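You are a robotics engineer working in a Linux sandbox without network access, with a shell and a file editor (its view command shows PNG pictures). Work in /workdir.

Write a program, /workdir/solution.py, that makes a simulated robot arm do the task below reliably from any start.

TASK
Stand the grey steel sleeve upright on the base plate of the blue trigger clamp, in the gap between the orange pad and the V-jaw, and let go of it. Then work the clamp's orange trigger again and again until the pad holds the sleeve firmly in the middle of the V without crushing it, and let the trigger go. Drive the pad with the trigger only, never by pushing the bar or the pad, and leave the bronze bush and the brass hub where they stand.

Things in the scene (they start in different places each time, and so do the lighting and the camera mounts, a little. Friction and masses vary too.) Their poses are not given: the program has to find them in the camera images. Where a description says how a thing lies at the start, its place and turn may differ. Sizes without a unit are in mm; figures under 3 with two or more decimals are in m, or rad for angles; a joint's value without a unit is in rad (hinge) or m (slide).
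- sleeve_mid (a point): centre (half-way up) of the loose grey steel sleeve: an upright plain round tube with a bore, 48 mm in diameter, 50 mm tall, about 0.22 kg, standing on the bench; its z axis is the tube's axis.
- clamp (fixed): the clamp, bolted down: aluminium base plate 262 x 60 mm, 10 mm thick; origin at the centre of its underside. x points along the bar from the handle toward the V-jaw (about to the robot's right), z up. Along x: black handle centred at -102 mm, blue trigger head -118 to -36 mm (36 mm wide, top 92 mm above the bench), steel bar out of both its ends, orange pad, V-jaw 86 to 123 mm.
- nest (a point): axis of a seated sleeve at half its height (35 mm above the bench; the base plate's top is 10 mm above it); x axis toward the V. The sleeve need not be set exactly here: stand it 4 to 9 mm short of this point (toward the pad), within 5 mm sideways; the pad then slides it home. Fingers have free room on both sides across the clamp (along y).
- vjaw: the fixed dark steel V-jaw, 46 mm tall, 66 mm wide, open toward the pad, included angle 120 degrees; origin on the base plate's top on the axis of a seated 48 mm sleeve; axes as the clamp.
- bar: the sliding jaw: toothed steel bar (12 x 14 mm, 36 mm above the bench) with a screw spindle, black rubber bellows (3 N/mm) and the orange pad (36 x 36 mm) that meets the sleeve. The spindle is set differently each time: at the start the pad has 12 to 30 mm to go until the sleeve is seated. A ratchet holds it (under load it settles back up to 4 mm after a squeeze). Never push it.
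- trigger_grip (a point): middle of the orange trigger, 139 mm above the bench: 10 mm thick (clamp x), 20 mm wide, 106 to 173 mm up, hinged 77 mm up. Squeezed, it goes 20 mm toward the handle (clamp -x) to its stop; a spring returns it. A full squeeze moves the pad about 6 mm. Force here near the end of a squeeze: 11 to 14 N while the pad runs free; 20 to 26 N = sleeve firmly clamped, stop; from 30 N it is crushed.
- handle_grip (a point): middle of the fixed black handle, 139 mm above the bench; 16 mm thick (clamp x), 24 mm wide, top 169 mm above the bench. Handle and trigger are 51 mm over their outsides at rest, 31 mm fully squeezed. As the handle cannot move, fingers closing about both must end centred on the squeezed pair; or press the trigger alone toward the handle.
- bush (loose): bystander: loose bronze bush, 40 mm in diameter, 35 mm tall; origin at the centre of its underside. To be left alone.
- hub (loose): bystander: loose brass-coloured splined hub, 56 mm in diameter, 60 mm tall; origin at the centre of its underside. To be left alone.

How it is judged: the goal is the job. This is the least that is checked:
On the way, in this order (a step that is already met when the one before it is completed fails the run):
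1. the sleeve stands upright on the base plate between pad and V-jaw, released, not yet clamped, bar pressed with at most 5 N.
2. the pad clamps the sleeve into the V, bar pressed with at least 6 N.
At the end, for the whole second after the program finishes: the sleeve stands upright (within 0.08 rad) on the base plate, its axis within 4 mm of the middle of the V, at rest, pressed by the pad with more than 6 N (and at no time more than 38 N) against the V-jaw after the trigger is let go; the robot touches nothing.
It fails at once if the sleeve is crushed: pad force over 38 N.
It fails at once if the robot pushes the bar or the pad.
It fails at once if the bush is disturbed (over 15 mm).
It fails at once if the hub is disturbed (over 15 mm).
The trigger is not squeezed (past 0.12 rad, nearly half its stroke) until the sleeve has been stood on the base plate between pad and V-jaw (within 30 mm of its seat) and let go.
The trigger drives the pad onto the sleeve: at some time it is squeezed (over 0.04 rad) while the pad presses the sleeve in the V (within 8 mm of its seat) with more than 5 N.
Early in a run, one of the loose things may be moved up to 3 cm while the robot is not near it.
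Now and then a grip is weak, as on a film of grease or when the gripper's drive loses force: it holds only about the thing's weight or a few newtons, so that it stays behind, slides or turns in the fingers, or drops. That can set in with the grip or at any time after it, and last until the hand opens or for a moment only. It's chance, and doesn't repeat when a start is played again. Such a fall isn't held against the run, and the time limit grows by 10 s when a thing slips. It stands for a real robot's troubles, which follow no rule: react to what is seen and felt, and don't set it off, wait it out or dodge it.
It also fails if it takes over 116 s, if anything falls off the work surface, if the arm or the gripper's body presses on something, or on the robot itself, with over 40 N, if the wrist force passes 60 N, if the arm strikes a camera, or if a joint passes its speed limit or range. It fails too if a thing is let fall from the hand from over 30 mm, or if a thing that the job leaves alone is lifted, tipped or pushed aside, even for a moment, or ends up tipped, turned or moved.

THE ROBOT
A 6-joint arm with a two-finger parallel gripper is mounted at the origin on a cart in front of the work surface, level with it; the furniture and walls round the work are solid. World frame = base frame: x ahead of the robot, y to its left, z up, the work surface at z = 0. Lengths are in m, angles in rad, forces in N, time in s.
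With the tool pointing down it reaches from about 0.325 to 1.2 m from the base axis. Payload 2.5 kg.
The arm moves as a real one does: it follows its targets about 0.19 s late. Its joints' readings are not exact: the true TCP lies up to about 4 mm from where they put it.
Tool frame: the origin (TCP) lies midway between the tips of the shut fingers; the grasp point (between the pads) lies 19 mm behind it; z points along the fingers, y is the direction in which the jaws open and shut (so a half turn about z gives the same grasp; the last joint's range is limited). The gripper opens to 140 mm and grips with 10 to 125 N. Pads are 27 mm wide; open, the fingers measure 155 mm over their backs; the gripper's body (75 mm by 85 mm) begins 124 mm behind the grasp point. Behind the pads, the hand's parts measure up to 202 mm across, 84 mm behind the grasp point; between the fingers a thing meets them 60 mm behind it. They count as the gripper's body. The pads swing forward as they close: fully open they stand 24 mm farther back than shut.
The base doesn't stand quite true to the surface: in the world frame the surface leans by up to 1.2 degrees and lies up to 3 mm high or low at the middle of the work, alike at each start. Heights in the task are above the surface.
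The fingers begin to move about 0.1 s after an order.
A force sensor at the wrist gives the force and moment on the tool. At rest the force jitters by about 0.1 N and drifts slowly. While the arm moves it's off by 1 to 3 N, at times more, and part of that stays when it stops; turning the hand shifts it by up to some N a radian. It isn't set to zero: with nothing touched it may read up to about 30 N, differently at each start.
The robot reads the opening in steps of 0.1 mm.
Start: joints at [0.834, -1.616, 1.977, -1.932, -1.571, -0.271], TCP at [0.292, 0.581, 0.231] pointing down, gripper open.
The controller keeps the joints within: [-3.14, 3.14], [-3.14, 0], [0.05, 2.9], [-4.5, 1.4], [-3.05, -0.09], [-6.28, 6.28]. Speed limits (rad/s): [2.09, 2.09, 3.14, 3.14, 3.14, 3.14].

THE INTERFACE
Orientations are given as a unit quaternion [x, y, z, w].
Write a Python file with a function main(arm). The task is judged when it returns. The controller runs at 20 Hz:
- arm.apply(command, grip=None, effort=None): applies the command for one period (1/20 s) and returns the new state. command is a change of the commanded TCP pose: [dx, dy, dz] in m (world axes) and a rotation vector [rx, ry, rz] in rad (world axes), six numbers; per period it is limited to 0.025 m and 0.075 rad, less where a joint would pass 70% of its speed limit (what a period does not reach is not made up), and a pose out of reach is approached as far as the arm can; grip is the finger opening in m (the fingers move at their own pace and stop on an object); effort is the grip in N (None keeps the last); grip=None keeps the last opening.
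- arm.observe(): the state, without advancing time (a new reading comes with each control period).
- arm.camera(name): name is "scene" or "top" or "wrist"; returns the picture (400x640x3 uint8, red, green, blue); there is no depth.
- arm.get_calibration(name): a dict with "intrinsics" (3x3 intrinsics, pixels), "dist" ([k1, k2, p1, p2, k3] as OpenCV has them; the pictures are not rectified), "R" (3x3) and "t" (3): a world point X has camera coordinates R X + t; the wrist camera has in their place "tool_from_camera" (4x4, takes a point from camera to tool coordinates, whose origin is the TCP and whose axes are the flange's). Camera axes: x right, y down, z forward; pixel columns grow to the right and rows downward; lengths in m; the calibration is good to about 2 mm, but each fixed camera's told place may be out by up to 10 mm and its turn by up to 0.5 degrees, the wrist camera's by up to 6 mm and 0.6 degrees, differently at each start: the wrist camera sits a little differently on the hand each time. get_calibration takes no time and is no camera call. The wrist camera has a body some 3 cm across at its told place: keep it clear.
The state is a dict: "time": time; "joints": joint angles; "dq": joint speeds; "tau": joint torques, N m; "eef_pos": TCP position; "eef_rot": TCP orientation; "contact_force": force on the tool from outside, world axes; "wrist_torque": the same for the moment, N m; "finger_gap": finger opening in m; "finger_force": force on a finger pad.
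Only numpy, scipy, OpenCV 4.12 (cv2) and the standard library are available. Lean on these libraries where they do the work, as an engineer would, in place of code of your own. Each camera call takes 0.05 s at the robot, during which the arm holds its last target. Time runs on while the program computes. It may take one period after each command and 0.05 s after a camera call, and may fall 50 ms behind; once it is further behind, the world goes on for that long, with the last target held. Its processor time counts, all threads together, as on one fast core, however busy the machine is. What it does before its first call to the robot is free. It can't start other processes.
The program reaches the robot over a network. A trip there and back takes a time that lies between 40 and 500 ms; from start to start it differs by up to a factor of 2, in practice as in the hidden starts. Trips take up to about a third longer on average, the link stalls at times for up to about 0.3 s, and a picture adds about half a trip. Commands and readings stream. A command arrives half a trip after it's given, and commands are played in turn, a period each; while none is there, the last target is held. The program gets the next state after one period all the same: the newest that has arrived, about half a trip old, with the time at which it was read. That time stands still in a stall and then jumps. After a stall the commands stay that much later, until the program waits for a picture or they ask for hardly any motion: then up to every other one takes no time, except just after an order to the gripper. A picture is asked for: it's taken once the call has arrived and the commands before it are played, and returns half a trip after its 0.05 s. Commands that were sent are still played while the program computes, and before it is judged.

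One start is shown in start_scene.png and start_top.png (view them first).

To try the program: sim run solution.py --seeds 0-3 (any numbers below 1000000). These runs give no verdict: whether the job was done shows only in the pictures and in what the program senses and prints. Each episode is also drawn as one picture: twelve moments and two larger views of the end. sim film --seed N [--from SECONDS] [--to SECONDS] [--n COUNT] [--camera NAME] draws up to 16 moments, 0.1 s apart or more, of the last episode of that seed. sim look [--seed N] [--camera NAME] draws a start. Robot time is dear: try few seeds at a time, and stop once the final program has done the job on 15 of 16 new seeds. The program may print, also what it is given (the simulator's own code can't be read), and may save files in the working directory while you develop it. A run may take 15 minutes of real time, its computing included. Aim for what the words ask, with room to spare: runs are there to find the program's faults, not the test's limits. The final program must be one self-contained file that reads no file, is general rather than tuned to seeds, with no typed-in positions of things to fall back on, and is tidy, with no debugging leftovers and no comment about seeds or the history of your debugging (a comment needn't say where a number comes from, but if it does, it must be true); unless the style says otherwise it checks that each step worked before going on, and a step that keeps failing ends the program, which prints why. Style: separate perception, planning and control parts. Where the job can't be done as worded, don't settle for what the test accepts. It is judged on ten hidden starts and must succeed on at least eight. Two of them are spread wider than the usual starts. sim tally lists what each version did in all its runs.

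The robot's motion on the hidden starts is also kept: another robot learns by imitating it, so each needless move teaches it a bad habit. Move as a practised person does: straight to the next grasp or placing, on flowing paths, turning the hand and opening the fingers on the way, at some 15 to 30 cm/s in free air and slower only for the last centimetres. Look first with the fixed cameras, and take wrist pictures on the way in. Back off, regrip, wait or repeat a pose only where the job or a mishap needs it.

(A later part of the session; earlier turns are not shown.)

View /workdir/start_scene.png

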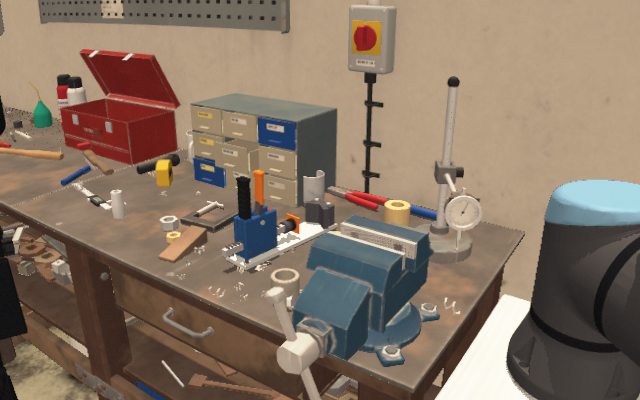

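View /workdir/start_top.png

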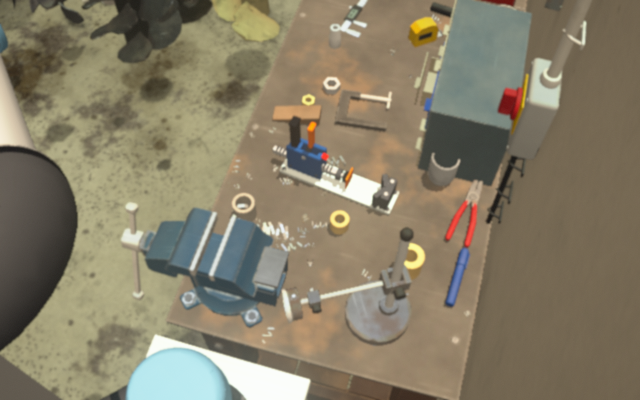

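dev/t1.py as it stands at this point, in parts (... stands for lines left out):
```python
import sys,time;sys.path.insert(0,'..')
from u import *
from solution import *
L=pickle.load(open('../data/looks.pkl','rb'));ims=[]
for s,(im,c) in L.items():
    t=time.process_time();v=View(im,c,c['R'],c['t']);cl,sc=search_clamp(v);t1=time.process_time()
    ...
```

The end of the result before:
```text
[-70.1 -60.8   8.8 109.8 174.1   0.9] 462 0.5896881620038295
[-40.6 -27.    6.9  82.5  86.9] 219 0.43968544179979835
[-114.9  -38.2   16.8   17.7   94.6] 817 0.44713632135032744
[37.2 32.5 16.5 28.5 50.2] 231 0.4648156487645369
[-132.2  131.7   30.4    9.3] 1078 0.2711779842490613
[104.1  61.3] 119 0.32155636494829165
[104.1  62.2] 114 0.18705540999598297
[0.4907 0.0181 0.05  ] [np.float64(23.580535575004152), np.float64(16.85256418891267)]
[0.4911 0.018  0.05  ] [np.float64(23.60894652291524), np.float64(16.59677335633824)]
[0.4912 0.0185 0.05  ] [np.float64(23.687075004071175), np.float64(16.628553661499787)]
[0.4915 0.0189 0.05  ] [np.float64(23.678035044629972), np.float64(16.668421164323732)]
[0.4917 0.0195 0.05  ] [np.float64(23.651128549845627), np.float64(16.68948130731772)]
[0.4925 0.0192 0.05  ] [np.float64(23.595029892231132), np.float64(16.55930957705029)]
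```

```bash
cd /workdir/dev; python3 - <<'E'
s=open('../solution.py').read()
def rep(a,b):
    global s
    assert a in s,a
    s=s.replace(a,b)
rep('SLEEVE_RADIUS, SLEEVE_BORE, SLEEVE_HEIGHT = 24 * MM, 17.5 * MM, 50 * MM','SLEEVE_RADIUS, SLEEVE_HEIGHT = 24 * MM, 50 * MM\nRIM_INNER, RIM_OUTER = 16.65 * MM, 23.65 * MM       # the light top face, as it shows in the pictures')
rep('(SLEEVE_BORE - 3.5 * MM, (SLEEVE_BORE + SLEEVE_RADIUS) / 2, SLEEVE_RADIUS + 4 * MM)','(RIM_INNER - 3 * MM, (RIM_INNER + RIM_OUTER) / 2, RIM_OUTER + 4 * MM)')
rep('((SLEEVE_RADIUS, 1), (SLEEVE_BORE, -1))','((RIM_OUTER, 1), (RIM_INNER, -1))')
rep('HUB_RADIUS, HUB_HEIGHT = 28 * MM, 60 * MM','HUB_RADIUS, HUB_HEIGHT = 28 * MM, 60 * MM\nBUSH_RADIUS, BUSH_HEIGHT = 20 * MM, 35 * MM')
rep('HEAD = box((-118, -36), (-18, 18), (10, 91))','HEAD = box((-116, -37.5), (-17, 17), (14, 93))')
rep('TRIGGER = box((-69, -59), (-10, 10), (106, 173))','TRIGGER = box((-69.5, -60), (-9, 9), (109, 174))')
rep('box((-41, -27), (-7, 7), (82, 85))','box((-40.6, -27), (-7, 7), (82.5, 86.5))')
rep('[(105, 0), (89.4, 27 * s)','[(104.6, 0), (89, 27 * s)')
rep('JAW_BACK = box((105, 123), (-28, 28), (10, 56))','JAW_BACK = box((105, 123), (-28, 28), (10, 61))')
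rep('PLATE = box((-131, 131), (-30, 30), (0, 10))','PLATE = box((-131.5, 131.5), (-30.3, 30.3), (0, 10))')
rep('''        self.brass = np.clip((yellow - np.median(yellow[100:300, 220:420]) - 0.025) / 0.025, 0, 1)
''','''        yellow -= np.median(yellow[100:300, 220:420])
        self.brass = np.clip((yellow - 0.025) / 0.025, 0, 1) * (self.orange < 0.3)
''')
rep('(-0.40, 0.16))','(-0.40, 0.13))')
a=s.index('def search_brass');b=s.index('def find_steps')
s=s[:a]+'''def search_brass(view):
    """Where the hub and the bush stand, as far as they are in view."""
    grid = Grid(REACHED_BENCH, 2 * MM, HUB_RADIUS)
    brass, found = view.brass.copy(), []
    for radius, height in ((HUB_RADIUS, HUB_HEIGHT), (BUSH_RADIUS, BUSH_HEIGHT), (BUSH_RADIUS, BUSH_HEIGHT)):
        ends = sum(np.nan_to_num(view.sample(brass, view.level_pixels(grid, h))) for h in (0.0, height)) / 2
        disc = cv2.getStructuringElement(cv2.MORPH_ELLIPSE, (round(2 * radius / grid.step) + 1,) * 2)
        place, share = grid.best(grid.shifted(cv2.filter2D(ends, -1, disc / disc.sum()), 0, 0))
        if share > 0.35:
            found.append(np.r_[place, 0.0])
            outline = view.project(tube_points(found[-1], radius + 6 * MM, height))
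            cv2.fillConvexPoly(brass, cv2.convexHull(outline.astype(np.int32)), 0)
    return found


'''+s[b:]
rep('def box(','''def tube_points(base, radius, height):
    """Points round both ends of an upright tube."""
    return base + np.vstack([radius * circle(16), radius * circle(16) + height * UP])


def box(''')
rep('''        scaled = least_squares(lambda values: np.r_[misses(values), values], scaled,
                               loss="cauchy", f_scale=max(reach / 3, 0.7), max_nfev=6).x
''','''        def residuals(values, scale=max(reach / 3, 0.7)):   # a Cauchy loss on the edges, not on the prior
            miss = misses(values)
            return np.r_[np.sign(miss) * scale * np.sqrt(np.log1p((miss / scale) ** 2)), values]

        scaled = least_squares(residuals, scaled, max_nfev=6).x
''')
s+='''

# ======================================================================================
# Planning
# ======================================================================================

# Keep-out boxes round the work cell's fixed furniture (x, y and z extents in mm, world frame).
FURNITURE = [
    box((230, 372), (15, 150), (0, 165)),           # vise jaws
    box((255, 345), (-55, 265), (0, 125)),          # vise body
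    box((290, 345), (235, 265), (0, 160)),          # vise lever
    box((302, 334), (-280, -246), (0, 350)),        # dial stand: column
    box((190, 345), (-300, -75), (0, 200)),         # dial stand: arm and dial
    box((250, 375), (-315, -190), (0, 32)),         # dial stand: foot
    box((665, 1000), (-440, -255), (0, 215)),       # drawer cabinet
    box((760, 900), (-260, -190), (0, 145)),        # its open drawers
    box((625, 670), (-350, -278), (0, 82)),         # half shell beside it
    box((0, 1200), (-600, -425), (0, 1000)),        # wall
]
SHOULDER_OFFSET, WRIST_OFFSET, WRIST_TO_TCP = 0.174, 0.12, 0.36     # the arm's links
CAMERA_IN_TOOL = np.array([0.075, -0.009, -0.225])

GRASP_POINT_BACK = 19 * MM
GRASP_HEIGHT = 37 * MM          # above the sleeve's underside, so that it hangs upright
APPROACH_OPENING = 76 * MM
HOVER_HEIGHT = 0.11             # above the grasp
PLACE_X = NEST_X - 6.5 * MM
MARGIN = 25 * MM                # clearance that paths and grasps aim for

SPEED, ACCELERATION, TURN_RATE = 0.28, 0.7, 1.25


class Obstacles:
    """Upright boxes and cylinders, with signed distances to them."""

    def __init__(self, clamp, brass_parts, sleeve=None, doubt=0.0):
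        """`doubt` grows the shapes of things whose place is only roughly known."""
        clamp_parts = (PLATE, HEAD, HANDLE, TRIGGER, RELEASE_TAB, BAR, PAD_RANGE, np.vstack(JAW_WINGS), JAW_BACK)
        shapes = [(part.mean(axis=0), np.ptp(part, axis=0) / 2, 0.0, 0.0) for part in FURNITURE]
        shapes += [(clamp.to_world((part.min(axis=0) + part.max(axis=0)) / 2),
                    np.ptp(part, axis=0) / 2 + [doubt, doubt, 0], clamp.yaw, 0.0) for part in clamp_parts]
        tubes = [(base, HUB_RADIUS + 3 * MM, HUB_HEIGHT) for base in brass_parts]
        if sleeve is not None:
            tubes.append((sleeve, SLEEVE_RADIUS, SLEEVE_HEIGHT))
        shapes += [(base + height / 2 * UP, height / 2 * UP, 0.0, radius) for base, radius, height in tubes]
        self.centres, self.halves, yaws, self.radii = (np.array(c, np.float32) for c in zip(*shapes))
        self.cos, self.sin = np.cos(yaws), np.sin(yaws)

    def distance(self, points):
        x, y, z = (points[..., i, None].astype(np.float32) - self.centres[:, i] for i in range(3))
        along = np.maximum(np.abs(self.cos * x + self.sin * y) - self.halves[:, 0], 0)
        across = np.maximum(np.abs(self.cos * y - self.sin * x) - self.halves[:, 1], 0)
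        level, above = np.hypot(along, across) - self.radii, z - self.halves[:, 2]
        outside = np.hypot(np.maximum(level, 0), np.maximum(above, 0))
        return (outside + np.minimum(np.maximum(level, above), 0)).min(axis=-1)


def hand_spheres(opening, held=None):
    """Spheres (x, y, z, radius) in the tool frame that cover the hand, its camera and a held sleeve."""
    half, tip = opening / 2 / MM, -tip_setback(opening) / MM
    finger = [(x, half + 5, tip - back, 7) for x in (-8, 8) for back in (6, 26)]
    finger += [(0, half + 8, tip - 52, 16), (0, half + 13, tip - 80, 20),
               (0, half / 2 + 30, tip - 115, 22), (0, 45, -160, 24)]
    spheres = [(x, side * y, z, r) for x, y, z, r in finger for side in (-1, 1)]
    spheres += [(0, 0, -z, 47) for z in (180, 225, 270, 315)] + [(*CAMERA_IN_TOOL / MM, 26)]
    if held is not None:
        spheres += [(*point, 5) for point in (held + (SLEEVE_RADIUS - 3 * MM) * circle(8) - 4 * MM * UP) / MM]
    return np.array(spheres) * MM


def wrist_spheres(positions, tool_axes):
    """Centres of 50 mm spheres along the arm's wrist links, for these TCP places and tool z axes."""
    centre = positions - WRIST_TO_TCP * tool_axes
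    reach = np.hypot(centre[:, 0], centre[:, 1])
    pan = np.arctan2(centre[:, 1], centre[:, 0]) - np.arcsin(np.minimum(SHOULDER_OFFSET / reach, 1))
    left = np.c_[-np.sin(pan), np.cos(pan), 0 * pan]
    outward = np.cross(tool_axes, left)
    outward /= np.linalg.norm(outward, axis=1)[:, None]
    steps = [(b, 0.0) for b in (0.0, 0.06)] + [(WRIST_OFFSET, r) for r in np.linspace(-0.02, 0.16, 6)]
    return np.stack([centre - back * outward - right * left for back, right in steps], axis=1)


def clearance(obstacles, waypoints, spheres):
    """The least distance from the robot to the obstacles at each waypoint (x, y, z, heading, lean)."""
    flat = waypoints.reshape(-1, 5)
    rotations = hand_rotation(flat[:, 3], flat[:, 4]).as_matrix()
    hand = flat[:, None, :3] + spheres[:, :3] @ rotations.transpose(0, 2, 1)
    wrist = wrist_spheres(flat[:, :3], rotations[:, :, 2])
    gaps = np.c_[obstacles.distance(hand) - spheres[:, 3], obstacles.distance(wrist) - 50 * MM]
    return gaps.min(axis=1).reshape(waypoints.shape[:-1])


def crowding(gaps):
    """A cost that is 0 at the wanted margin, about 1 when touching, and rises steeply beyond."""
    return (np.maximum(MARGIN - gaps, 0) / MARGIN) ** 2 + 10 * np.maximum(4 * MM - gaps, 0) / MARGIN


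def waypoint(pose):
    return np.r_[pose.position, pose.heading, pose.lean]


def grasp_pose(sleeve, heading, lean):
    tool_axis = hand_rotation(heading, lean).apply(UP)
    return Pose(sleeve + GRASP_HEIGHT * UP + GRASP_POINT_BACK * tool_axis, heading, lean)


def place_heading(clamp):
    """Jaws across the clamp, camera on the handle's side."""
    return clamp.yaw + np.pi


def place_pose(clamp, held, lean):
    """The pose that stands the held sleeve (its underside's centre in the tool frame) in the gap."""
    rotation = hand_rotation(place_heading(clamp), lean)
    return Pose(clamp.to_world([PLACE_X, 0, PLATE_TOP]) - rotation.apply(held), place_heading(clamp), lean)


def choose_grasp(obstacles, sleeve, clamp, current_heading):
    """The grasp with room for the hand and the wrist, here and at the clamp, and the least turning."""
    headings = place_heading(clamp) + np.radians(np.arange(-135, 136, 7.5))
    heights = np.outer([0.0, 0.03, 0.06, HOVER_HEIGHT], [0, 0, 1, 0, 0])
    spheres = hand_spheres(APPROACH_OPENING)
    turning = (np.abs(headings - current_heading) + np.abs(headings - place_heading(clamp))) / 2
    options = []
    for lean in np.radians([0, 8, 16]):
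        grasps = [grasp_pose(sleeve, heading, lean) for heading in headings]
        place = grasp_pose(clamp.to_world([PLACE_X, 0, PLATE_TOP]), place_heading(clamp), lean)
        gaps = clearance(obstacles, np.array([waypoint(g) for g in grasps])[:, None] + heights, spheres).min(axis=1)
        wrist_gap = obstacles.distance(wrist_spheres(place.position[None], place.rotation.apply(UP)[None])).min()
        costs = 8 * (crowding(gaps) + crowding(wrist_gap - 50 * MM)) + turning + 4 * lean
        options += zip(costs, gaps, grasps)
    _, gap, grasp = min(options, key=lambda option: option[0])
    if gap < -3 * MM:
        raise JobError("there is no room for the hand round the sleeve")
    return grasp


def arch(start, goal, top, bow, count):
    """Waypoints of a curve that rises from `start`, crosses at about height `top`, bowed
    sideways by `bow`, and comes down on `goal`. The hand turns while it crosses."""
    a, b = waypoint(start), waypoint(goal)
    controls = np.array([a, a, a, b, b, b])
    controls[1:5, 2] = (a[2] + top) / 2, top, top, (b[2] + top) / 2
    across = np.array([a[1] - b[1], b[0] - a[0]])
    controls[2:4, :2] += bow * across / max(np.linalg.norm(across), 0.05)
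    return BPoly(controls[:, None], [0, 1])(np.linspace(0, 1, count))


def path_steps(waypoints):
    """The length of each step along a path, with turning counted at its time's worth."""
    weights = [1, 1, 1, SPEED / TURN_RATE, SPEED / TURN_RATE]
    return np.linalg.norm(np.diff(waypoints, axis=-2) * weights, axis=-1)


def plan_path(obstacles, start, goal, spheres):
    """The shortest arch from `start` to `goal` that keeps its distance."""
    level = max(start.position[2], goal.position[2])
    best = (np.inf, None)
    for bow in (0.0, 0.07, -0.07, 0.14, -0.14):
        shapes = [(level + rise, bow) for rise in (0.0, 0.025, 0.05, 0.08, 0.11, 0.15, 0.2, 0.26)]
        curves = np.array([arch(start, goal, *shape, 33) for shape in shapes])
        steps = path_steps(curves)
        lengths = steps.sum(axis=1) + 0.2 * abs(bow)
        for shape, curve, step, length in zip(shapes, curves, steps, lengths):
            if length < best[0]:
                cost = length + 10 * step @ crowding(clearance(obstacles, curve[1:], spheres))
                best = min(best, (cost, shape))
    return arch(start, goal, *best[1], 200)


def straight_path(start, goal):
    return np.linspace(waypoint(start), waypoint(goal), 200)


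def time_path(waypoints, soft_landing=False):
    """One pose for each control period along a path, starting and stopping smoothly."""
    along = np.r_[0, np.cumsum(path_steps(waypoints) + 1e-9)]
    marks = np.linspace(0, along[-1], 300)
    middle = (marks[1:] + marks[:-1]) / 2
    left = along[-1] - middle
    speed = np.minimum(SPEED, np.sqrt(2 * ACCELERATION * np.minimum(middle, left)))
    if soft_landing:
        speed = np.minimum(speed, 0.025 + 3.0 * left)
    times = np.r_[0, np.cumsum(np.diff(marks) / speed)]
    ticks = np.arange(0, times[-1] + 2 * PERIOD, PERIOD)
    reached = uniform_filter1d(np.interp(ticks, times, marks), 3, mode="nearest")
    reached[-1] = along[-1]
    rows = np.stack([np.interp(reached, along, column) for column in waypoints.T], axis=1)
    return [Pose(row[:3], row[3], row[4]) for row in rows]


# ======================================================================================
# Control
# ======================================================================================

GRIP_EFFORT = 25.0
LEAST_HELD_GAP = 43 * MM


class Robot:
    """The arm and the gripper, with the commanded pose kept track of."""

    def __init__(self, arm):
        self.arm = arm
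        self.state = arm.observe()
        side = Rotation.from_quat(self.state["eef_rot"]).apply([1, 0, 0])
        self.pose = Pose(np.array(self.state["eef_pos"]), np.arctan2(side[1], side[0]))
        self.opening = FULL_OPENING

    @property
    def gap(self):
        return self.state["finger_gap"]

    @property
    def force(self):
        return np.array(self.state["contact_force"])

    def step(self, pose=None, opening=None, effort=None):
        """One control period, toward a new pose and opening if given."""
        pose = pose or self.pose
        command = np.r_[pose.position - self.pose.position, (pose.rotation * self.pose.rotation.inv()).as_rotvec()]
        if opening is not None:
            self.opening = opening
        self.state = self.arm.apply(command, grip=opening, effort=effort)
        self.pose = pose

    def hold(self, seconds):
        for _ in range(round(seconds / PERIOD)):
            self.step()

    def wait_for(self, condition, seconds):
        for _ in range(round(seconds / PERIOD)):
            if condition():
                return True
            self.step()
        return condition()

    def follow(self, poses, opening=None, opening_at=0.0, abort=None):
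        """Stream poses, changing the opening at a share of the way. False if `abort` came true."""
        for index, pose in enumerate(poses):
            self.step(pose, opening if index == int(opening_at * len(poses)) else None)
            if abort is not None and abort():
                return False
        return True

    def picture(self, name):
        picture = self.arm.camera(name)
        self.state = self.arm.observe()
        return picture

    def mean_force(self, periods):
        readings = []
        for _ in range(periods):
            self.step()
            readings.append(self.force)
        return np.mean(readings, axis=0)

    def grip_sleeve(self):
        """Close the fingers; True once they press on something of the sleeve's size."""
        self.step(opening=30 * MM, effort=GRIP_EFFORT)
        self.wait_for(lambda: self.gap < LEAST_HELD_GAP or (
            self.gap < 51 * MM and self.state["finger_force"] > 0.5 * GRIP_EFFORT), 1.5)
        return LEAST_HELD_GAP < self.gap < 51 * MM

    def lost_sleeve(self):
        return self.gap < LEAST_HELD_GAP

    def touch_down(self, farthest):
        """Creep down until the held sleeve is borne from below; False if it is not within `farthest`."""
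        floor = self.pose.position[2] - farthest
        hanging = self.force[2]
        while self.force[2] - hanging < 4:
            if self.pose.position[2] < floor:
                return self.wait_for(lambda: self.force[2] - hanging > 4, 0.8)
            self.step(self.pose.raised(-0.005 * PERIOD))
        return True

    def release(self, opening):
        self.step(opening=opening)
        if not self.wait_for(lambda: self.gap > 55 * MM, 2.0):
            raise JobError("the fingers do not open")


# ======================================================================================
# Job
# ======================================================================================

class Job:
    def __init__(self, arm):
        self.robot = Robot(arm)
        self.wrist_calibration = arm.get_calibration("wrist")
        self.top_calibration = arm.get_calibration("top")
        self.mount = None
        self.clamp = None
        self.clamp_doubt = 15 * MM
        self.sleeve = None
        self.brass_parts = []

    def top_view(self):
        calibration = self.top_calibration
        return View(self.robot.picture("top"), calibration, calibration["R"], calibration["t"])

    def wrist_view(self):
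        robot = self.robot
        robot.hold(0.25)
        picture = robot.picture("wrist")
        return wrist_view(picture, self.wrist_calibration, self.mount,
                          Rotation.from_quat(robot.state["eef_rot"]), robot.state["eef_pos"])

    def obstacles(self, with_sleeve=True):
        return Obstacles(self.clamp, self.brass_parts, self.sleeve if with_sleeve else None, self.clamp_doubt)

    def survey(self):
        view = self.top_view()
        self.clamp, score = search_clamp(view)
        self.sleeve, _ = search_sleeve(view, excluded=self.clamp.covers)
        self.brass_parts = search_brass(view)
        self.mount = calibrate_mount(self.robot.picture("wrist"), self.wrist_calibration, self.robot.gap)

    def update_clamp(self, view, covered=None):
        guess = search_clamp(view, self.clamp)[0] if self.clamp_doubt else self.clamp
        clamp, agreeing = fit_clamp(view, guess, covered)
        print('clamp', clamp, agreeing)
        if agreeing >= 50:
            self.clamp, self.clamp_doubt = clamp, 0.0

    def run(self):
        robot = self.robot
        self.survey()
        grasp = choose_grasp(self.obstacles(False), self.sleeve, self.clamp, robot.pose.heading)
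        path = plan_path(self.obstacles(), robot.pose, grasp.raised(HOVER_HEIGHT), hand_spheres(APPROACH_OPENING))
        robot.follow(time_path(path), APPROACH_OPENING)
        view = self.wrist_view()
        self.update_clamp(view)
        place, score = search_sleeve(view, area_around(self.sleeve, 0.06))
        self.sleeve, _, share = fit_sleeve(view, place)
        print('sleeve', self.sleeve, score, share)
        grasp = choose_grasp(self.obstacles(False), self.sleeve, self.clamp, robot.pose.heading)
        path = plan_path(self.obstacles(), robot.pose, grasp, hand_spheres(APPROACH_OPENING))
        robot.follow(time_path(path, True))
        print(robot.grip_sleeve())
        held = grasp.rotation.inv().apply(self.sleeve - grasp.position)
        above = place_pose(self.clamp, held, grasp.lean).raised(0.07)
        path = plan_path(self.obstacles(False), robot.pose, above, hand_spheres(2 * SLEEVE_RADIUS, held))
        if not robot.follow(time_path(path), abort=robot.lost_sleeve):
            raise JobError("lost")
        view = self.wrist_view()
        base = robot.pose.position + robot.pose.rotation.apply(held)
        self.update_clamp(view, tube_points(base, SLEEVE_RADIUS + 3 * MM, SLEEVE_HEIGHT))
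        print(base, fit_sleeve(view, base, -robot.pose.rotation.apply([0, 1, 0])))
        place = place_pose(self.clamp, held, grasp.lean)
        robot.follow(time_path(straight_path(robot.pose, place.raised(3 * MM)), True))
        print(robot.touch_down(8 * MM), robot.pose.position - place.position)
        robot.release(66 * MM)
        self.sleeve = self.clamp.to_world([PLACE_X, 0, PLATE_TOP])
        goal = Pose(self.clamp.to_world([-0.099, 0, 0.137]), place_heading(self.clamp) - np.pi / 2)
        path = plan_path(self.obstacles(), robot.pose, goal, hand_spheres(0.108))
        robot.follow(time_path(path, True), 0.108, 0.25)
        view = self.wrist_view()
        self.update_clamp(view, tube_points(self.sleeve, SLEEVE_RADIUS + 3 * MM, SLEEVE_HEIGHT))
        print(self.clamp.to_local(fit_sleeve(view, self.sleeve)[0]))
        self.pump()


def main(arm):
    try:
        Job(arm).run()
    except JobError as error:
        print(f"Stopped: {error}")
'''
open('../solution.py','w').write(s)
E
sed -i 's/SLEEVE_BORE/RIM_INNER/' t2.py; python3 t2.py
cat > t4.py <<'E'
import sys,time;sys.path.insert(0,'..')
from u import *
from solution import *
L=pickle.load(open('../data/looks.pkl','rb'))
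st=Pose(np.array([.292,.581,.231]),1.105)
for s,(im,c) in L.items():
    v=View(im,c,c['R'],c['t']);cl,sc=search_clamp(v);sl,ss=search_sleeve(v,excluded=cl.covers);B=search_brass(v)
    t=time.process_time();O=Obstacles(cl,B);OS=Obstacles(cl,B,sl)
    try:g=choose_grasp(O,sl,cl,st.heading)
    except JobError: print(s,'NO ROOM',sl);continue
    t1=time.process_time();sp=hand_spheres(APPROACH_OPENING)
    p1=plan_path(Obstacles(cl,B,sl,.015),st,g.raised(HOVER_HEIGHT),sp);t2=time.process_time()
    held=g.rotation.inv().apply(sl-g.position);pl=place_pose(cl,held,g.lean);sh=hand_spheres(.048,held)
    p2=plan_path(O,g,pl.raised(.07),sh);t3=time.process_time()
    O3=Obstacles(cl,B,cl.to_world([PLACE_X,0,.01]));s3=hand_spheres(.108)
    p3=plan_path(O3,pl,Pose(cl.to_world([-0.099, 0, 0.137]), place_heading(cl) - np.pi / 2),s3);t4=time.process_time()
    cm=lambda O,p,s:clearance(O,p,s).min()*1e3
    print(s,len(B),sl[:2],'h %4d %4d lean %2d'%tuple(np.degrees([g.heading,g.heading-pl.heading,g.lean]).round()),'| grasp %3d p1 %3d p2 %3d place %3d p3 %3d'%(cm(O,straight_path(g,g.raised(.11)),sp),cm(OS,p1,sp),cm(O,p2,sh),cm(O,straight_path(pl,pl.raised(.07)),hand_spheres(.066)),cm(O3,p3,s3)),'| top',np.array([p[:,2].max() for p in(p1,p2,p3)]).round(3),[len(time_path(p)) for p in(p1,p2,p3)],np.diff([t,t1,t2,t3,t4]).round(2))
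E
python3 t4.py
```

```text
[0.0016 0.0039 0.0013] [-0.0018  0.0002  0.0053] 0.03053832199999995
[ 0.0026 -0.0015  0.0023] [-0.0022  0.0001  0.0067] 0.02236197899999992
0.71 [ 0.5378 -0.1487  0.0097] [-109.96   -0.19    0.08] 94 [ 0.4881  0.0363 -0.0009] 1.00 1.00 t 0.01 0.02 0.03 [-0.0003 -0.0001  0.0006]
0.90 [ 0.5381 -0.1499  0.0096] [-109.71   -0.46   -0.01] 165 [ 0.4876  0.0349 -0.0021] 1.00 1.00 t 0.01 0.02 0.03 [ 0.     -0.0002 -0.0006]
0.79 [ 0.5384 -0.1489  0.0072] [-109.75   -0.39    0.16] 186 [ 0.4908  0.0179 -0.0016] 1.00 0.97 t 0.01 0.02 0.03 [ 0.0001 -0.0001 -0.0003]
0.85 [ 0.5391 -0.1489  0.0092] [-109.52   -0.49    0.06] 169 [0.4916 0.0175 0.0001] 0.46 0.46 t 0.01 0.02 0.03 [-0.0002  0.0001  0.0004]
0.88 [ 0.539  -0.1494  0.0074] [-109.88   -0.7     0.79] 188 [ 0.4906  0.0177 -0.0031] 1.00 0.98 t 0.01 0.02 0.03 None
0.95 [ 0.5395 -0.1496  0.0089] [-109.75   -0.33    0.42] 117 [ 0.4914  0.0176 -0.0019] 1.00 1.00 t 0.01 0.02 0.03 [-0.0002 -0.0002  0.0001]
0.86 [ 0.5396 -0.1497  0.01  ] [-109.85   -0.39    0.33] 123 [ 0.4919  0.0182 -0.0017] 1.00 1.00 t 0.01 0.02 0.03 [-0.0004 -0.0002  0.0001]
0.87 [ 0.5386 -0.1496  0.0088] [-109.68   -0.37    0.12] 130 [ 0.4915  0.0192 -0.0003] 1.00 1.00 t 0.01 0.02 0.03 [-0.0003 -0.0001 -0.    ]
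0.86 [ 0.5399 -0.1483  0.0085] [-109.63   -0.11    0.2 ] 122 [ 0.4922  0.0196 -0.0012] 1.00 1.00 t 0.01 0.02 0.03 [ 0.0006 -0.0006 -0.0022]
0.89 [ 0.5392 -0.1482  0.0077] [-109.64    0.06    0.05] 136 [ 0.4911  0.0188 -0.0005] 0.51 0.55 t 0.01 0.02 0.03 [-0.0003 -0.      0.0007]
0 3 [0.492 0.035] h   69    0 lean  8 | grasp  25 p1  39 p2  23 place   4 p3  13 | top [0.231 0.098 0.137] [54, 28, 42] [0.01 0.   0.01 0.01]
1 3 [ 0.564 -0.166] h   19  -98 lean  8 | grasp  25 p1  57 p2  23 place   4 p3  13 | top [0.231 0.113 0.137] [70, 41, 42] [0.01 0.   0.   0.01]
2 3 [ 0.525 -0.031] h   68  -22 lean  0 | grasp  43 p1  62 p2  21 place   5 p3  12 | top [0.231 0.098 0.137] [59, 24, 42] [0.01 0.   0.   0.01]
3 3 [ 0.411  -0.1585] h   30  -45 lean  0 | grasp  18 p1  20 p2  18 place   5 p3  -6 | top [0.231 0.113 0.283] [66, 32, 56] [0.01 0.   0.01 0.03]
4 3 [0.564 0.041] h   57    0 lean 16 | grasp  55 p1  74 p2  20 place   3 p3  12 | top [0.231 0.114 0.137] [56, 34, 42] [0.01 0.   0.01 0.01]
5 3 [ 0.489 -0.052] h   92   22 lean  8 | grasp  21 p1  49 p2  18 place   4 p3  13 | top [0.231 0.098 0.137] [60, 26, 42] [0.01 0.   0.   0.01]
6 3 [ 0.519 -0.256] h   33  -75 lean 16 | grasp  29 p1  46 p2  20 place   3 p3  13 | top [0.231 0.114 0.137] [74, 38, 42] [0.01 0.   0.   0.01]
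7 3 [0.4485 0.0155] h   49   -7 lean  8 | grasp  23 p1  29 p2  23 place   4 p3  12 | top [0.231 0.131 0.137] [54, 28, 45] [0.01 0.   0.01 0.02]
8 3 [ 0.432  -0.2995] h  -26 -112 lean 16 | grasp  17 p1  19 p2  17 place   3 p3  12 | top [0.231 0.114 0.137] [80, 49, 42] [0.01 0.   0.   0.01]
9 3 [ 0.5715 -0.169 ] h   52  -53 lean  8 | grasp  22 p1  58 p2  23 place   4 p3  13 | top [0.231 0.113 0.137] [69, 30, 42] [0.01 0.   0.   0.01]
10 3 [ 0.549 -0.097] h   70  -22 lean  0 | grasp  26 p1  65 p2  19 place   5 p3  12 | top [0.231 0.098 0.137] [64, 23, 42] [0.01 0.   0.   0.01]
11 3 [ 0.441 -0.172] h   69  -30 lean  0 | grasp  24 p1  27 p2  21 place   5 p3  13 | top [0.231 0.113 0.137] [66, 27, 42] [0.01 0.   0.   0.01]
12 3 [ 0.531  -0.0805] h  111   60 lean 16 | grasp  23 p1  36 p2  20 place   3 p3   3 | top [0.231 0.114 0.191] [64, 32, 46] [0.01 0.   0.   0.02]
13 3 [0.4575 0.089 ] h   68   -8 lean 16 | grasp  25 p1  33 p2  19 place   3 p3  -2 | top [0.231 0.132 0.283] [50, 36, 57] [0.01 0.   0.01 0.02]
14 3 [ 0.441  -0.0715] h  105   15 lean  0 | grasp  24 p1  28 p2  21 place   5 p3  13 | top [0.231 0.113 0.137] [61, 23, 42] [0.01 0.   0.   0.01]
15 3 [ 0.4125 -0.1405] h   46  -22 lean 16 | grasp  22 p1  22 p2  20 place   3 p3  12 | top [0.231 0.114 0.137] [65, 26, 42] [0.01 0.01 0.   0.01]
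16 3 [0.51  0.005] h   66  -30 lean  0 | grasp  58 p1  59 p2  21 place   5 p3  13 | top [0.231 0.098 0.137] [56, 31, 42] [0.01 0.   0.   0.01]
17 3 [ 0.534  -0.0115] h   78   15 lean  8 | grasp  23 p1  39 p2  21 place   4 p3  13 | top [0.231 0.113 0.137] [58, 27, 42] [0.01 0.   0.   0.01]
18 3 [ 0.429 -0.103] h   49  -38 lean  0 | grasp  24 p1  27 p2  21 place   5 p3  12 | top [0.231 0.098 0.137] [62, 30, 42] [0.01 0.   0.   0.01]
19 3 [ 0.4455 -0.205 ] h   94    8 lean  8 | grasp  20 p1  24 p2  22 place   4 p3  12 | top [0.231 0.131 0.137] [70, 31, 42] [0.01 0.   0.01 0.01]
20 3 [ 0.444 -0.04 ] h   61  -38 lean  8 | grasp  18 p1  25 p2  21 place   4 p3 -14 | top [0.231 0.113 0.33 ] [58, 28, 61] [0.01 0.   0.   0.02]
21 3 [0.507 0.05 ] h   57    0 lean 16 | grasp  82 p1  65 p2  20 place   3 p3  12 | top [0.231 0.114 0.137] [53, 32, 42] [0.01 0.   0.   0.01]
22 3 [0.525 0.023] h   69  -15 lean  0 | grasp  38 p1  68 p2  20 place -11 p3 -11 | top [0.231 0.131 0.214] [55, 39, 48] [0.01 0.   0.02 0.02]
23 3 [ 0.5295 -0.1735] h  110   38 lean 16 | grasp  22 p1  56 p2  20 place   3 p3   3 | top [0.231 0.114 0.137] [70, 27, 45] [0.01 0.   0.   0.02]
24 3 [ 0.4455 -0.1705] h   75  -15 lean  0 | grasp  20 p1  30 p2  17 place   5 p3  13 | top [0.231 0.113 0.137] [67, 27, 42] [0.01 0.   0.01 0.01]
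25 3 [ 0.4575 -0.2665] h  110   38 lean 16 | grasp  26 p1  27 p2  20 place   3 p3  12 | top [0.231 0.114 0.191] [75, 30, 46] [0.01 0.   0.   0.01]
26 3 [ 0.4365 -0.298 ] h  -21 -135 lean 16 | grasp  17 p1  24 p2  17 place   3 p3  13 | top [0.231 0.114 0.137] [79, 55, 42] [0.01 0.   0.   0.01]
27 3 [ 0.504  -0.1105] h   69  -15 lean  0 | grasp  19 p1  53 p2  19 place   5 p3  12 | top [0.231 0.113 0.137] [63, 25, 42] [0.01 0.   0.   0.01]
28 3 [ 0.4725 -0.0685] h   70  -22 lean  0 | grasp  28 p1  43 p2  18 place   5 p3  12 | top [0.231 0.113 0.137] [60, 28, 42] [0.01 0.   0.01 0.01]
29 3 [0.4815 0.05  ] h   86   22 lean  8 | grasp  24 p1  36 p2  22 place   2 p3 -11 | top [0.231 0.113 0.283] [53, 31, 56] [0.01 0.   0.01 0.02]
30 3 [0.5565 0.008 ] h   78   15 lean  0 | grasp  22 p1  60 p2  19 place -11 p3 -11 | top [0.231 0.131 0.214] [57, 35, 49] [0.01 0.   0.01 0.02]
31 3 [ 0.48  -0.244] h  122   22 lean 16 | grasp  28 p1  46 p2  20 place   3 p3  12 | top [0.231 0.114 0.137] [75, 31, 42] [0.01 0.   0.   0.01]
32 3 [ 0.438 -0.193] h   54  -30 lean 16 | grasp  13 p1  26 p2  13 place   3 p3  12 | top [0.231 0.114 0.137] [68, 26, 42] [0.01 0.   0.   0.01]
33 3 [0.5175 0.083 ] h   70   -8 lean 16 | grasp  26 p1  61 p2  20 place   3 p3  12 | top [0.231 0.132 0.137] [52, 36, 42] [0.01 0.   0.01 0.01]
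34 3 [ 0.486  -0.3025] h    8  -82 lean 16 | grasp  26 p1  45 p2  20 place   3 p3  12 | top [0.231 0.114 0.191] [78, 41, 46] [0.01 0.   0.   0.01]
35 3 [ 0.519 -0.025] h   68  -37 lean  0 | grasp  49 p1  60 p2  21 place   5 p3  12 | top [0.231 0.098 0.137] [58, 27, 42] [0.01 0.   0.   0.01]
36 3 [ 0.4365 -0.2665] h   92   22 lean 16 | grasp  11 p1  21 p2  18 place   3 p3  12 | top [0.245 0.114 0.137] [75, 26, 42] [0.01 0.   0.   0.01]
37 3 [ 0.462  -0.1525] h   75  -15 lean  8 | grasp  26 p1  41 p2  23 place   4 p3  12 | top [0.231 0.113 0.137] [66, 29, 42] [0.01 0.   0.   0.01]
38 3 [0.4545 0.056 ] h   45  -45 lean  0 | grasp  25 p1  36 p2  18 place   5 p3   2 | top [0.231 0.113 0.137] [52, 32, 45] [0.01 0.   0.01 0.02]
39 3 [0.522 0.029] h   66  -30 lean  0 | grasp  50 p1  63 p2  21 place   5 p3  12 | top [0.231 0.113 0.137] [55, 32, 42] [0.01 0.   0.   0.01]
40 3 [ 0.4575 -0.013 ] h   64   -8 lean  8 | grasp  23 p1  33 p2  20 place   4 p3  13 | top [0.231 0.098 0.137] [56, 27, 42] [0.01 0.   0.   0.01]
41 2 [ 0.537  -0.0205] h   61  -38 lean  0 | grasp  22 p1  38 p2  20 place   5 p3  13 | top [0.231 0.098 0.137] [58, 31, 42] [0.01 0.   0.01 0.01]
42 3 [0.54   0.0995] h   69    0 lean  0 | grasp 100 p1  84 p2  21 place  -8 p3  -7 | top [0.231 0.113 0.283] [51, 40, 58] [0.01 0.   0.01 0.02]
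43 3 [ 0.555 -0.175] h  127    7 lean 16 | grasp  19 p1  38 p2  19 place   3 p3  12 | top [0.231 0.114 0.137] [72, 24, 42] [0.01 0.   0.   0.01]
44 3 [ 0.4725 -0.0535] h   66  -30 lean  0 | grasp  38 p1  43 p2  21 place   5 p3  13 | top [0.231 0.098 0.137] [59, 27, 42] [0.01 0.   0.   0.01]
45 3 [ 0.51  -0.226] h   29  -82 lean 16 | grasp  27 p1  47 p2  20 place   3 p3  -6 | top [0.231 0.114 0.33 ] [72, 39, 61] [0.01 0.   0.   0.02]
46 3 [ 0.453 -0.22 ] h  111   15 lean  8 | grasp  23 p1  28 p2  23 place   4 p3  12 | top [0.231 0.113 0.137] [72, 32, 42] [0.01 0.   0.   0.01]
47 3 [0.561  0.0815] h   48    0 lean 16 | grasp 100 p1  83 p2  20 place   3 p3  12 | top [0.231 0.114 0.137] [53, 37, 42] [0.01 0.   0.01 0.01]
48 3 [ 0.4365 -0.3025] h  -21 -120 lean 16 | grasp  19 p1  21 p2  19 place   3 p3 -11 | top [0.231 0.114 0.283] [79, 49, 57] [0.01 0.   0.   0.03]
49 3 [ 0.5475 -0.226 ] h   28  -68 lean  8 | grasp  22 p1  63 p2  22 place   4 p3  12 | top [0.231 0.113 0.137] [73, 34, 42] [0.01 0.   0.   0.01]
50 3 [ 0.432  -0.2935] h  -29 -128 lean 16 | grasp  15 p1  21 p2  15 place   3 p3  13 | top [0.231 0.132 0.137] [80, 51, 42] [0.01 0.   0.01 0.01]
51 3 [ 0.471  -0.1495] h   79   -8 lean  8 | grasp  26 p1  44 p2  23 place   4 p3  12 | top [0.231 0.113 0.137] [66, 24, 42] [0.01 0.   0.   0.01]
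52 3 [ 0.513 -0.13 ] h   66  -30 lean  8 | grasp  30 p1  55 p2  23 place   4 p3  12 | top [0.231 0.113 0.137] [65, 27, 42] [0.01 0.   0.   0.01]
53 3 [0.444  0.0575] h   28  -53 lean  0 | grasp  26 p1  34 p2  21 place   5 p3   9 | top [0.231 0.113 0.137] [52, 35, 42] [0.01 0.   0.   0.02]
54 3 [ 0.4365 -0.2755] h  110    8 lean 16 | grasp  12 p1  18 p2  12 place   3 p3  12 | top [0.231 0.114 0.137] [76, 26, 42] [0.01 0.01 0.01 0.01]
55 3 [ 0.5535 -0.1735] h   58  -37 lean  8 | grasp  23 p1  63 p2  23 place   4 p3  12 | top [0.231 0.113 0.137] [69, 28, 42] [0.01 0.   0.   0.01]
56 3 [ 0.477 -0.076] h   64  -22 lean  0 | grasp  46 p1  46 p2  21 place   5 p3  13 | top [0.231 0.098 0.137] [61, 28, 42] [0.01 0.   0.   0.01]
57 3 [ 0.4815 -0.2575] h  129   60 lean 16 | grasp  24 p1  45 p2  20 place   3 p3  12 | top [0.231 0.114 0.137] [76, 33, 42] [0.01 0.   0.   0.01]
58 3 [ 0.4425 -0.097 ] h   60    0 lean 16 | grasp  42 p1  31 p2  20 place   3 p3  12 | top [0.231 0.114 0.137] [62, 24, 42] [0.01 0.   0.   0.01]
59 3 [ 0.51   -0.0685] h   88   -8 lean  0 | grasp  29 p1  54 p2  21 place   5 p3  13 | top [0.231 0.098 0.137] [61, 24, 42] [0.01 0.   0.   0.01]
60 3 [ 0.4725 -0.097 ] h   66  -45 lean  0 | grasp  35 p1  43 p2  21 place   5 p3  12 | top [0.231 0.098 0.137] [62, 28, 42] [0.01 0.   0.   0.01]
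61 3 [ 0.51  -0.187] h   55  -22 lean 16 | grasp  23 p1  55 p2  20 place   3 p3  12 | top [0.231 0.132 0.137] [69, 28, 42] [0.01 0.   0.01 0.01]
62 3 [ 0.486 -0.007] h   66  -15 lean  0 | grasp  47 p1  49 p2  21 place   5 p3  13 | top [0.231 0.098 0.137] [56, 24, 42] [0.01 0.   0.   0.01]
63 3 [0.534 0.017] h   68  -22 lean  0 | grasp  24 p1  58 p2  21 place   5 p3  13 | top [0.231 0.113 0.137] [56, 26, 42] [0.01 0.   0.   0.01]
64 3 [ 0.477  -0.2725] h  128   53 lean 16 | grasp  20 p1  40 p2  20 place   3 p3  13 | top [0.231 0.114 0.137] [77, 31, 42] [0.01 0.   0.   0.01]
65 3 [ 0.453  -0.0085] h   10  -53 lean  0 | grasp  23 p1  46 p2  21 place   5 p3  12 | top [0.231 0.113 0.137] [58, 30, 42] [0.01 0.   0.   0.01]
66 3 [ 0.483  -0.0655] h   67  -53 lean  0 | grasp  47 p1  48 p2  21 place   5 p3  12 | top [0.231 0.098 0.137] [60, 31, 42] [0.01 0.   0.   0.01]
67 3 [ 0.4185 -0.1735] h   64   -8 lean 16 | grasp  10 p1  17 p2  16 place   3 p3  13 | top [0.231 0.114 0.137] [67, 22, 42] [0.01 0.01 0.   0.01]
68 3 [ 0.5355 -0.2245] h    6  -90 lean  8 | grasp  18 p1  63 p2  18 place   4 p3  12 | top [0.231 0.113 0.137] [74, 41, 42] [0.01 0.   0.   0.01]
69 3 [ 0.4485 -0.0235] h   93  -15 lean  0 | grasp  27 p1  25 p2  21 place   5 p3  12 | top [0.231 0.098 0.137] [57, 29, 42] [0.01 0.   0.   0.01]
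70 3 [ 0.4845 -0.028 ] h   69  -15 lean  0 | grasp  31 p1  48 p2  19 place   5 p3   6 | top [0.231 0.098 0.137] [58, 24, 42] [0.01 0.   0.   0.02]
71 3 [ 0.5685 -0.124 ] h   28  -53 lean  8 | grasp  23 p1  28 p2  23 place   4 p3  12 | top [0.245 0.113 0.137] [68, 30, 42] [0.01 0.   0.   0.01]
72 3 [ 0.4665 -0.244 ] h  111   30 lean 16 | grasp  29 p1  36 p2  20 place   3 p3  13 | top [0.231 0.114 0.137] [74, 31, 42] [0.01 0.   0.   0.01]
73 3 [ 0.558  -0.0955] h   68  -68 lean  0 | grasp  25 p1  33 p2  21 place   5 p3  12 | top [0.231 0.113 0.137] [64, 33, 42] [0.01 0.   0.   0.01]
74 3 [ 0.429 -0.106] h   52  -53 lean  0 | grasp  23 p1  25 p2  21 place   5 p3  13 | top [0.231 0.113 0.137] [62, 32, 42] [0.01 0.   0.   0.01]
75 3 [ 0.5835 -0.1555] h   34  -53 lean  0 | grasp  21 p1  29 p2  21 place   4 p3 -14 | top [0.231 0.113 0.283] [69, 30, 56] [0.01 0.   0.   0.02]
76 3 [ 0.441 -0.301] h  110   -8 lean 16 | grasp  16 p1  22 p2  16 place   3 p3  13 | top [0.245 0.099 0.137] [78, 31, 42] [0.01 0.   0.01 0.01]
77 3 [ 0.432 -0.091] h   46  -38 lean  0 | grasp  24 p1  29 p2  20 place -11 p3 -11 | top [0.231 0.113 0.214] [61, 30, 49] [0.01 0.   0.   0.02]
78 3 [ 0.4545 -0.25  ] h   99    0 lean 16 | grasp  22 p1  27 p2  19 place   3 p3  13 | top [0.231 0.114 0.137] [73, 31, 42] [0.01 0.   0.01 0.01]
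79 3 [ 0.5535 -0.2335] h   65  -37 lean 16 | grasp  26 p1  39 p2  20 place   3 p3  13 | top [0.231 0.114 0.137] [73, 31, 42] [0.01 0.   0.   0.01]
```

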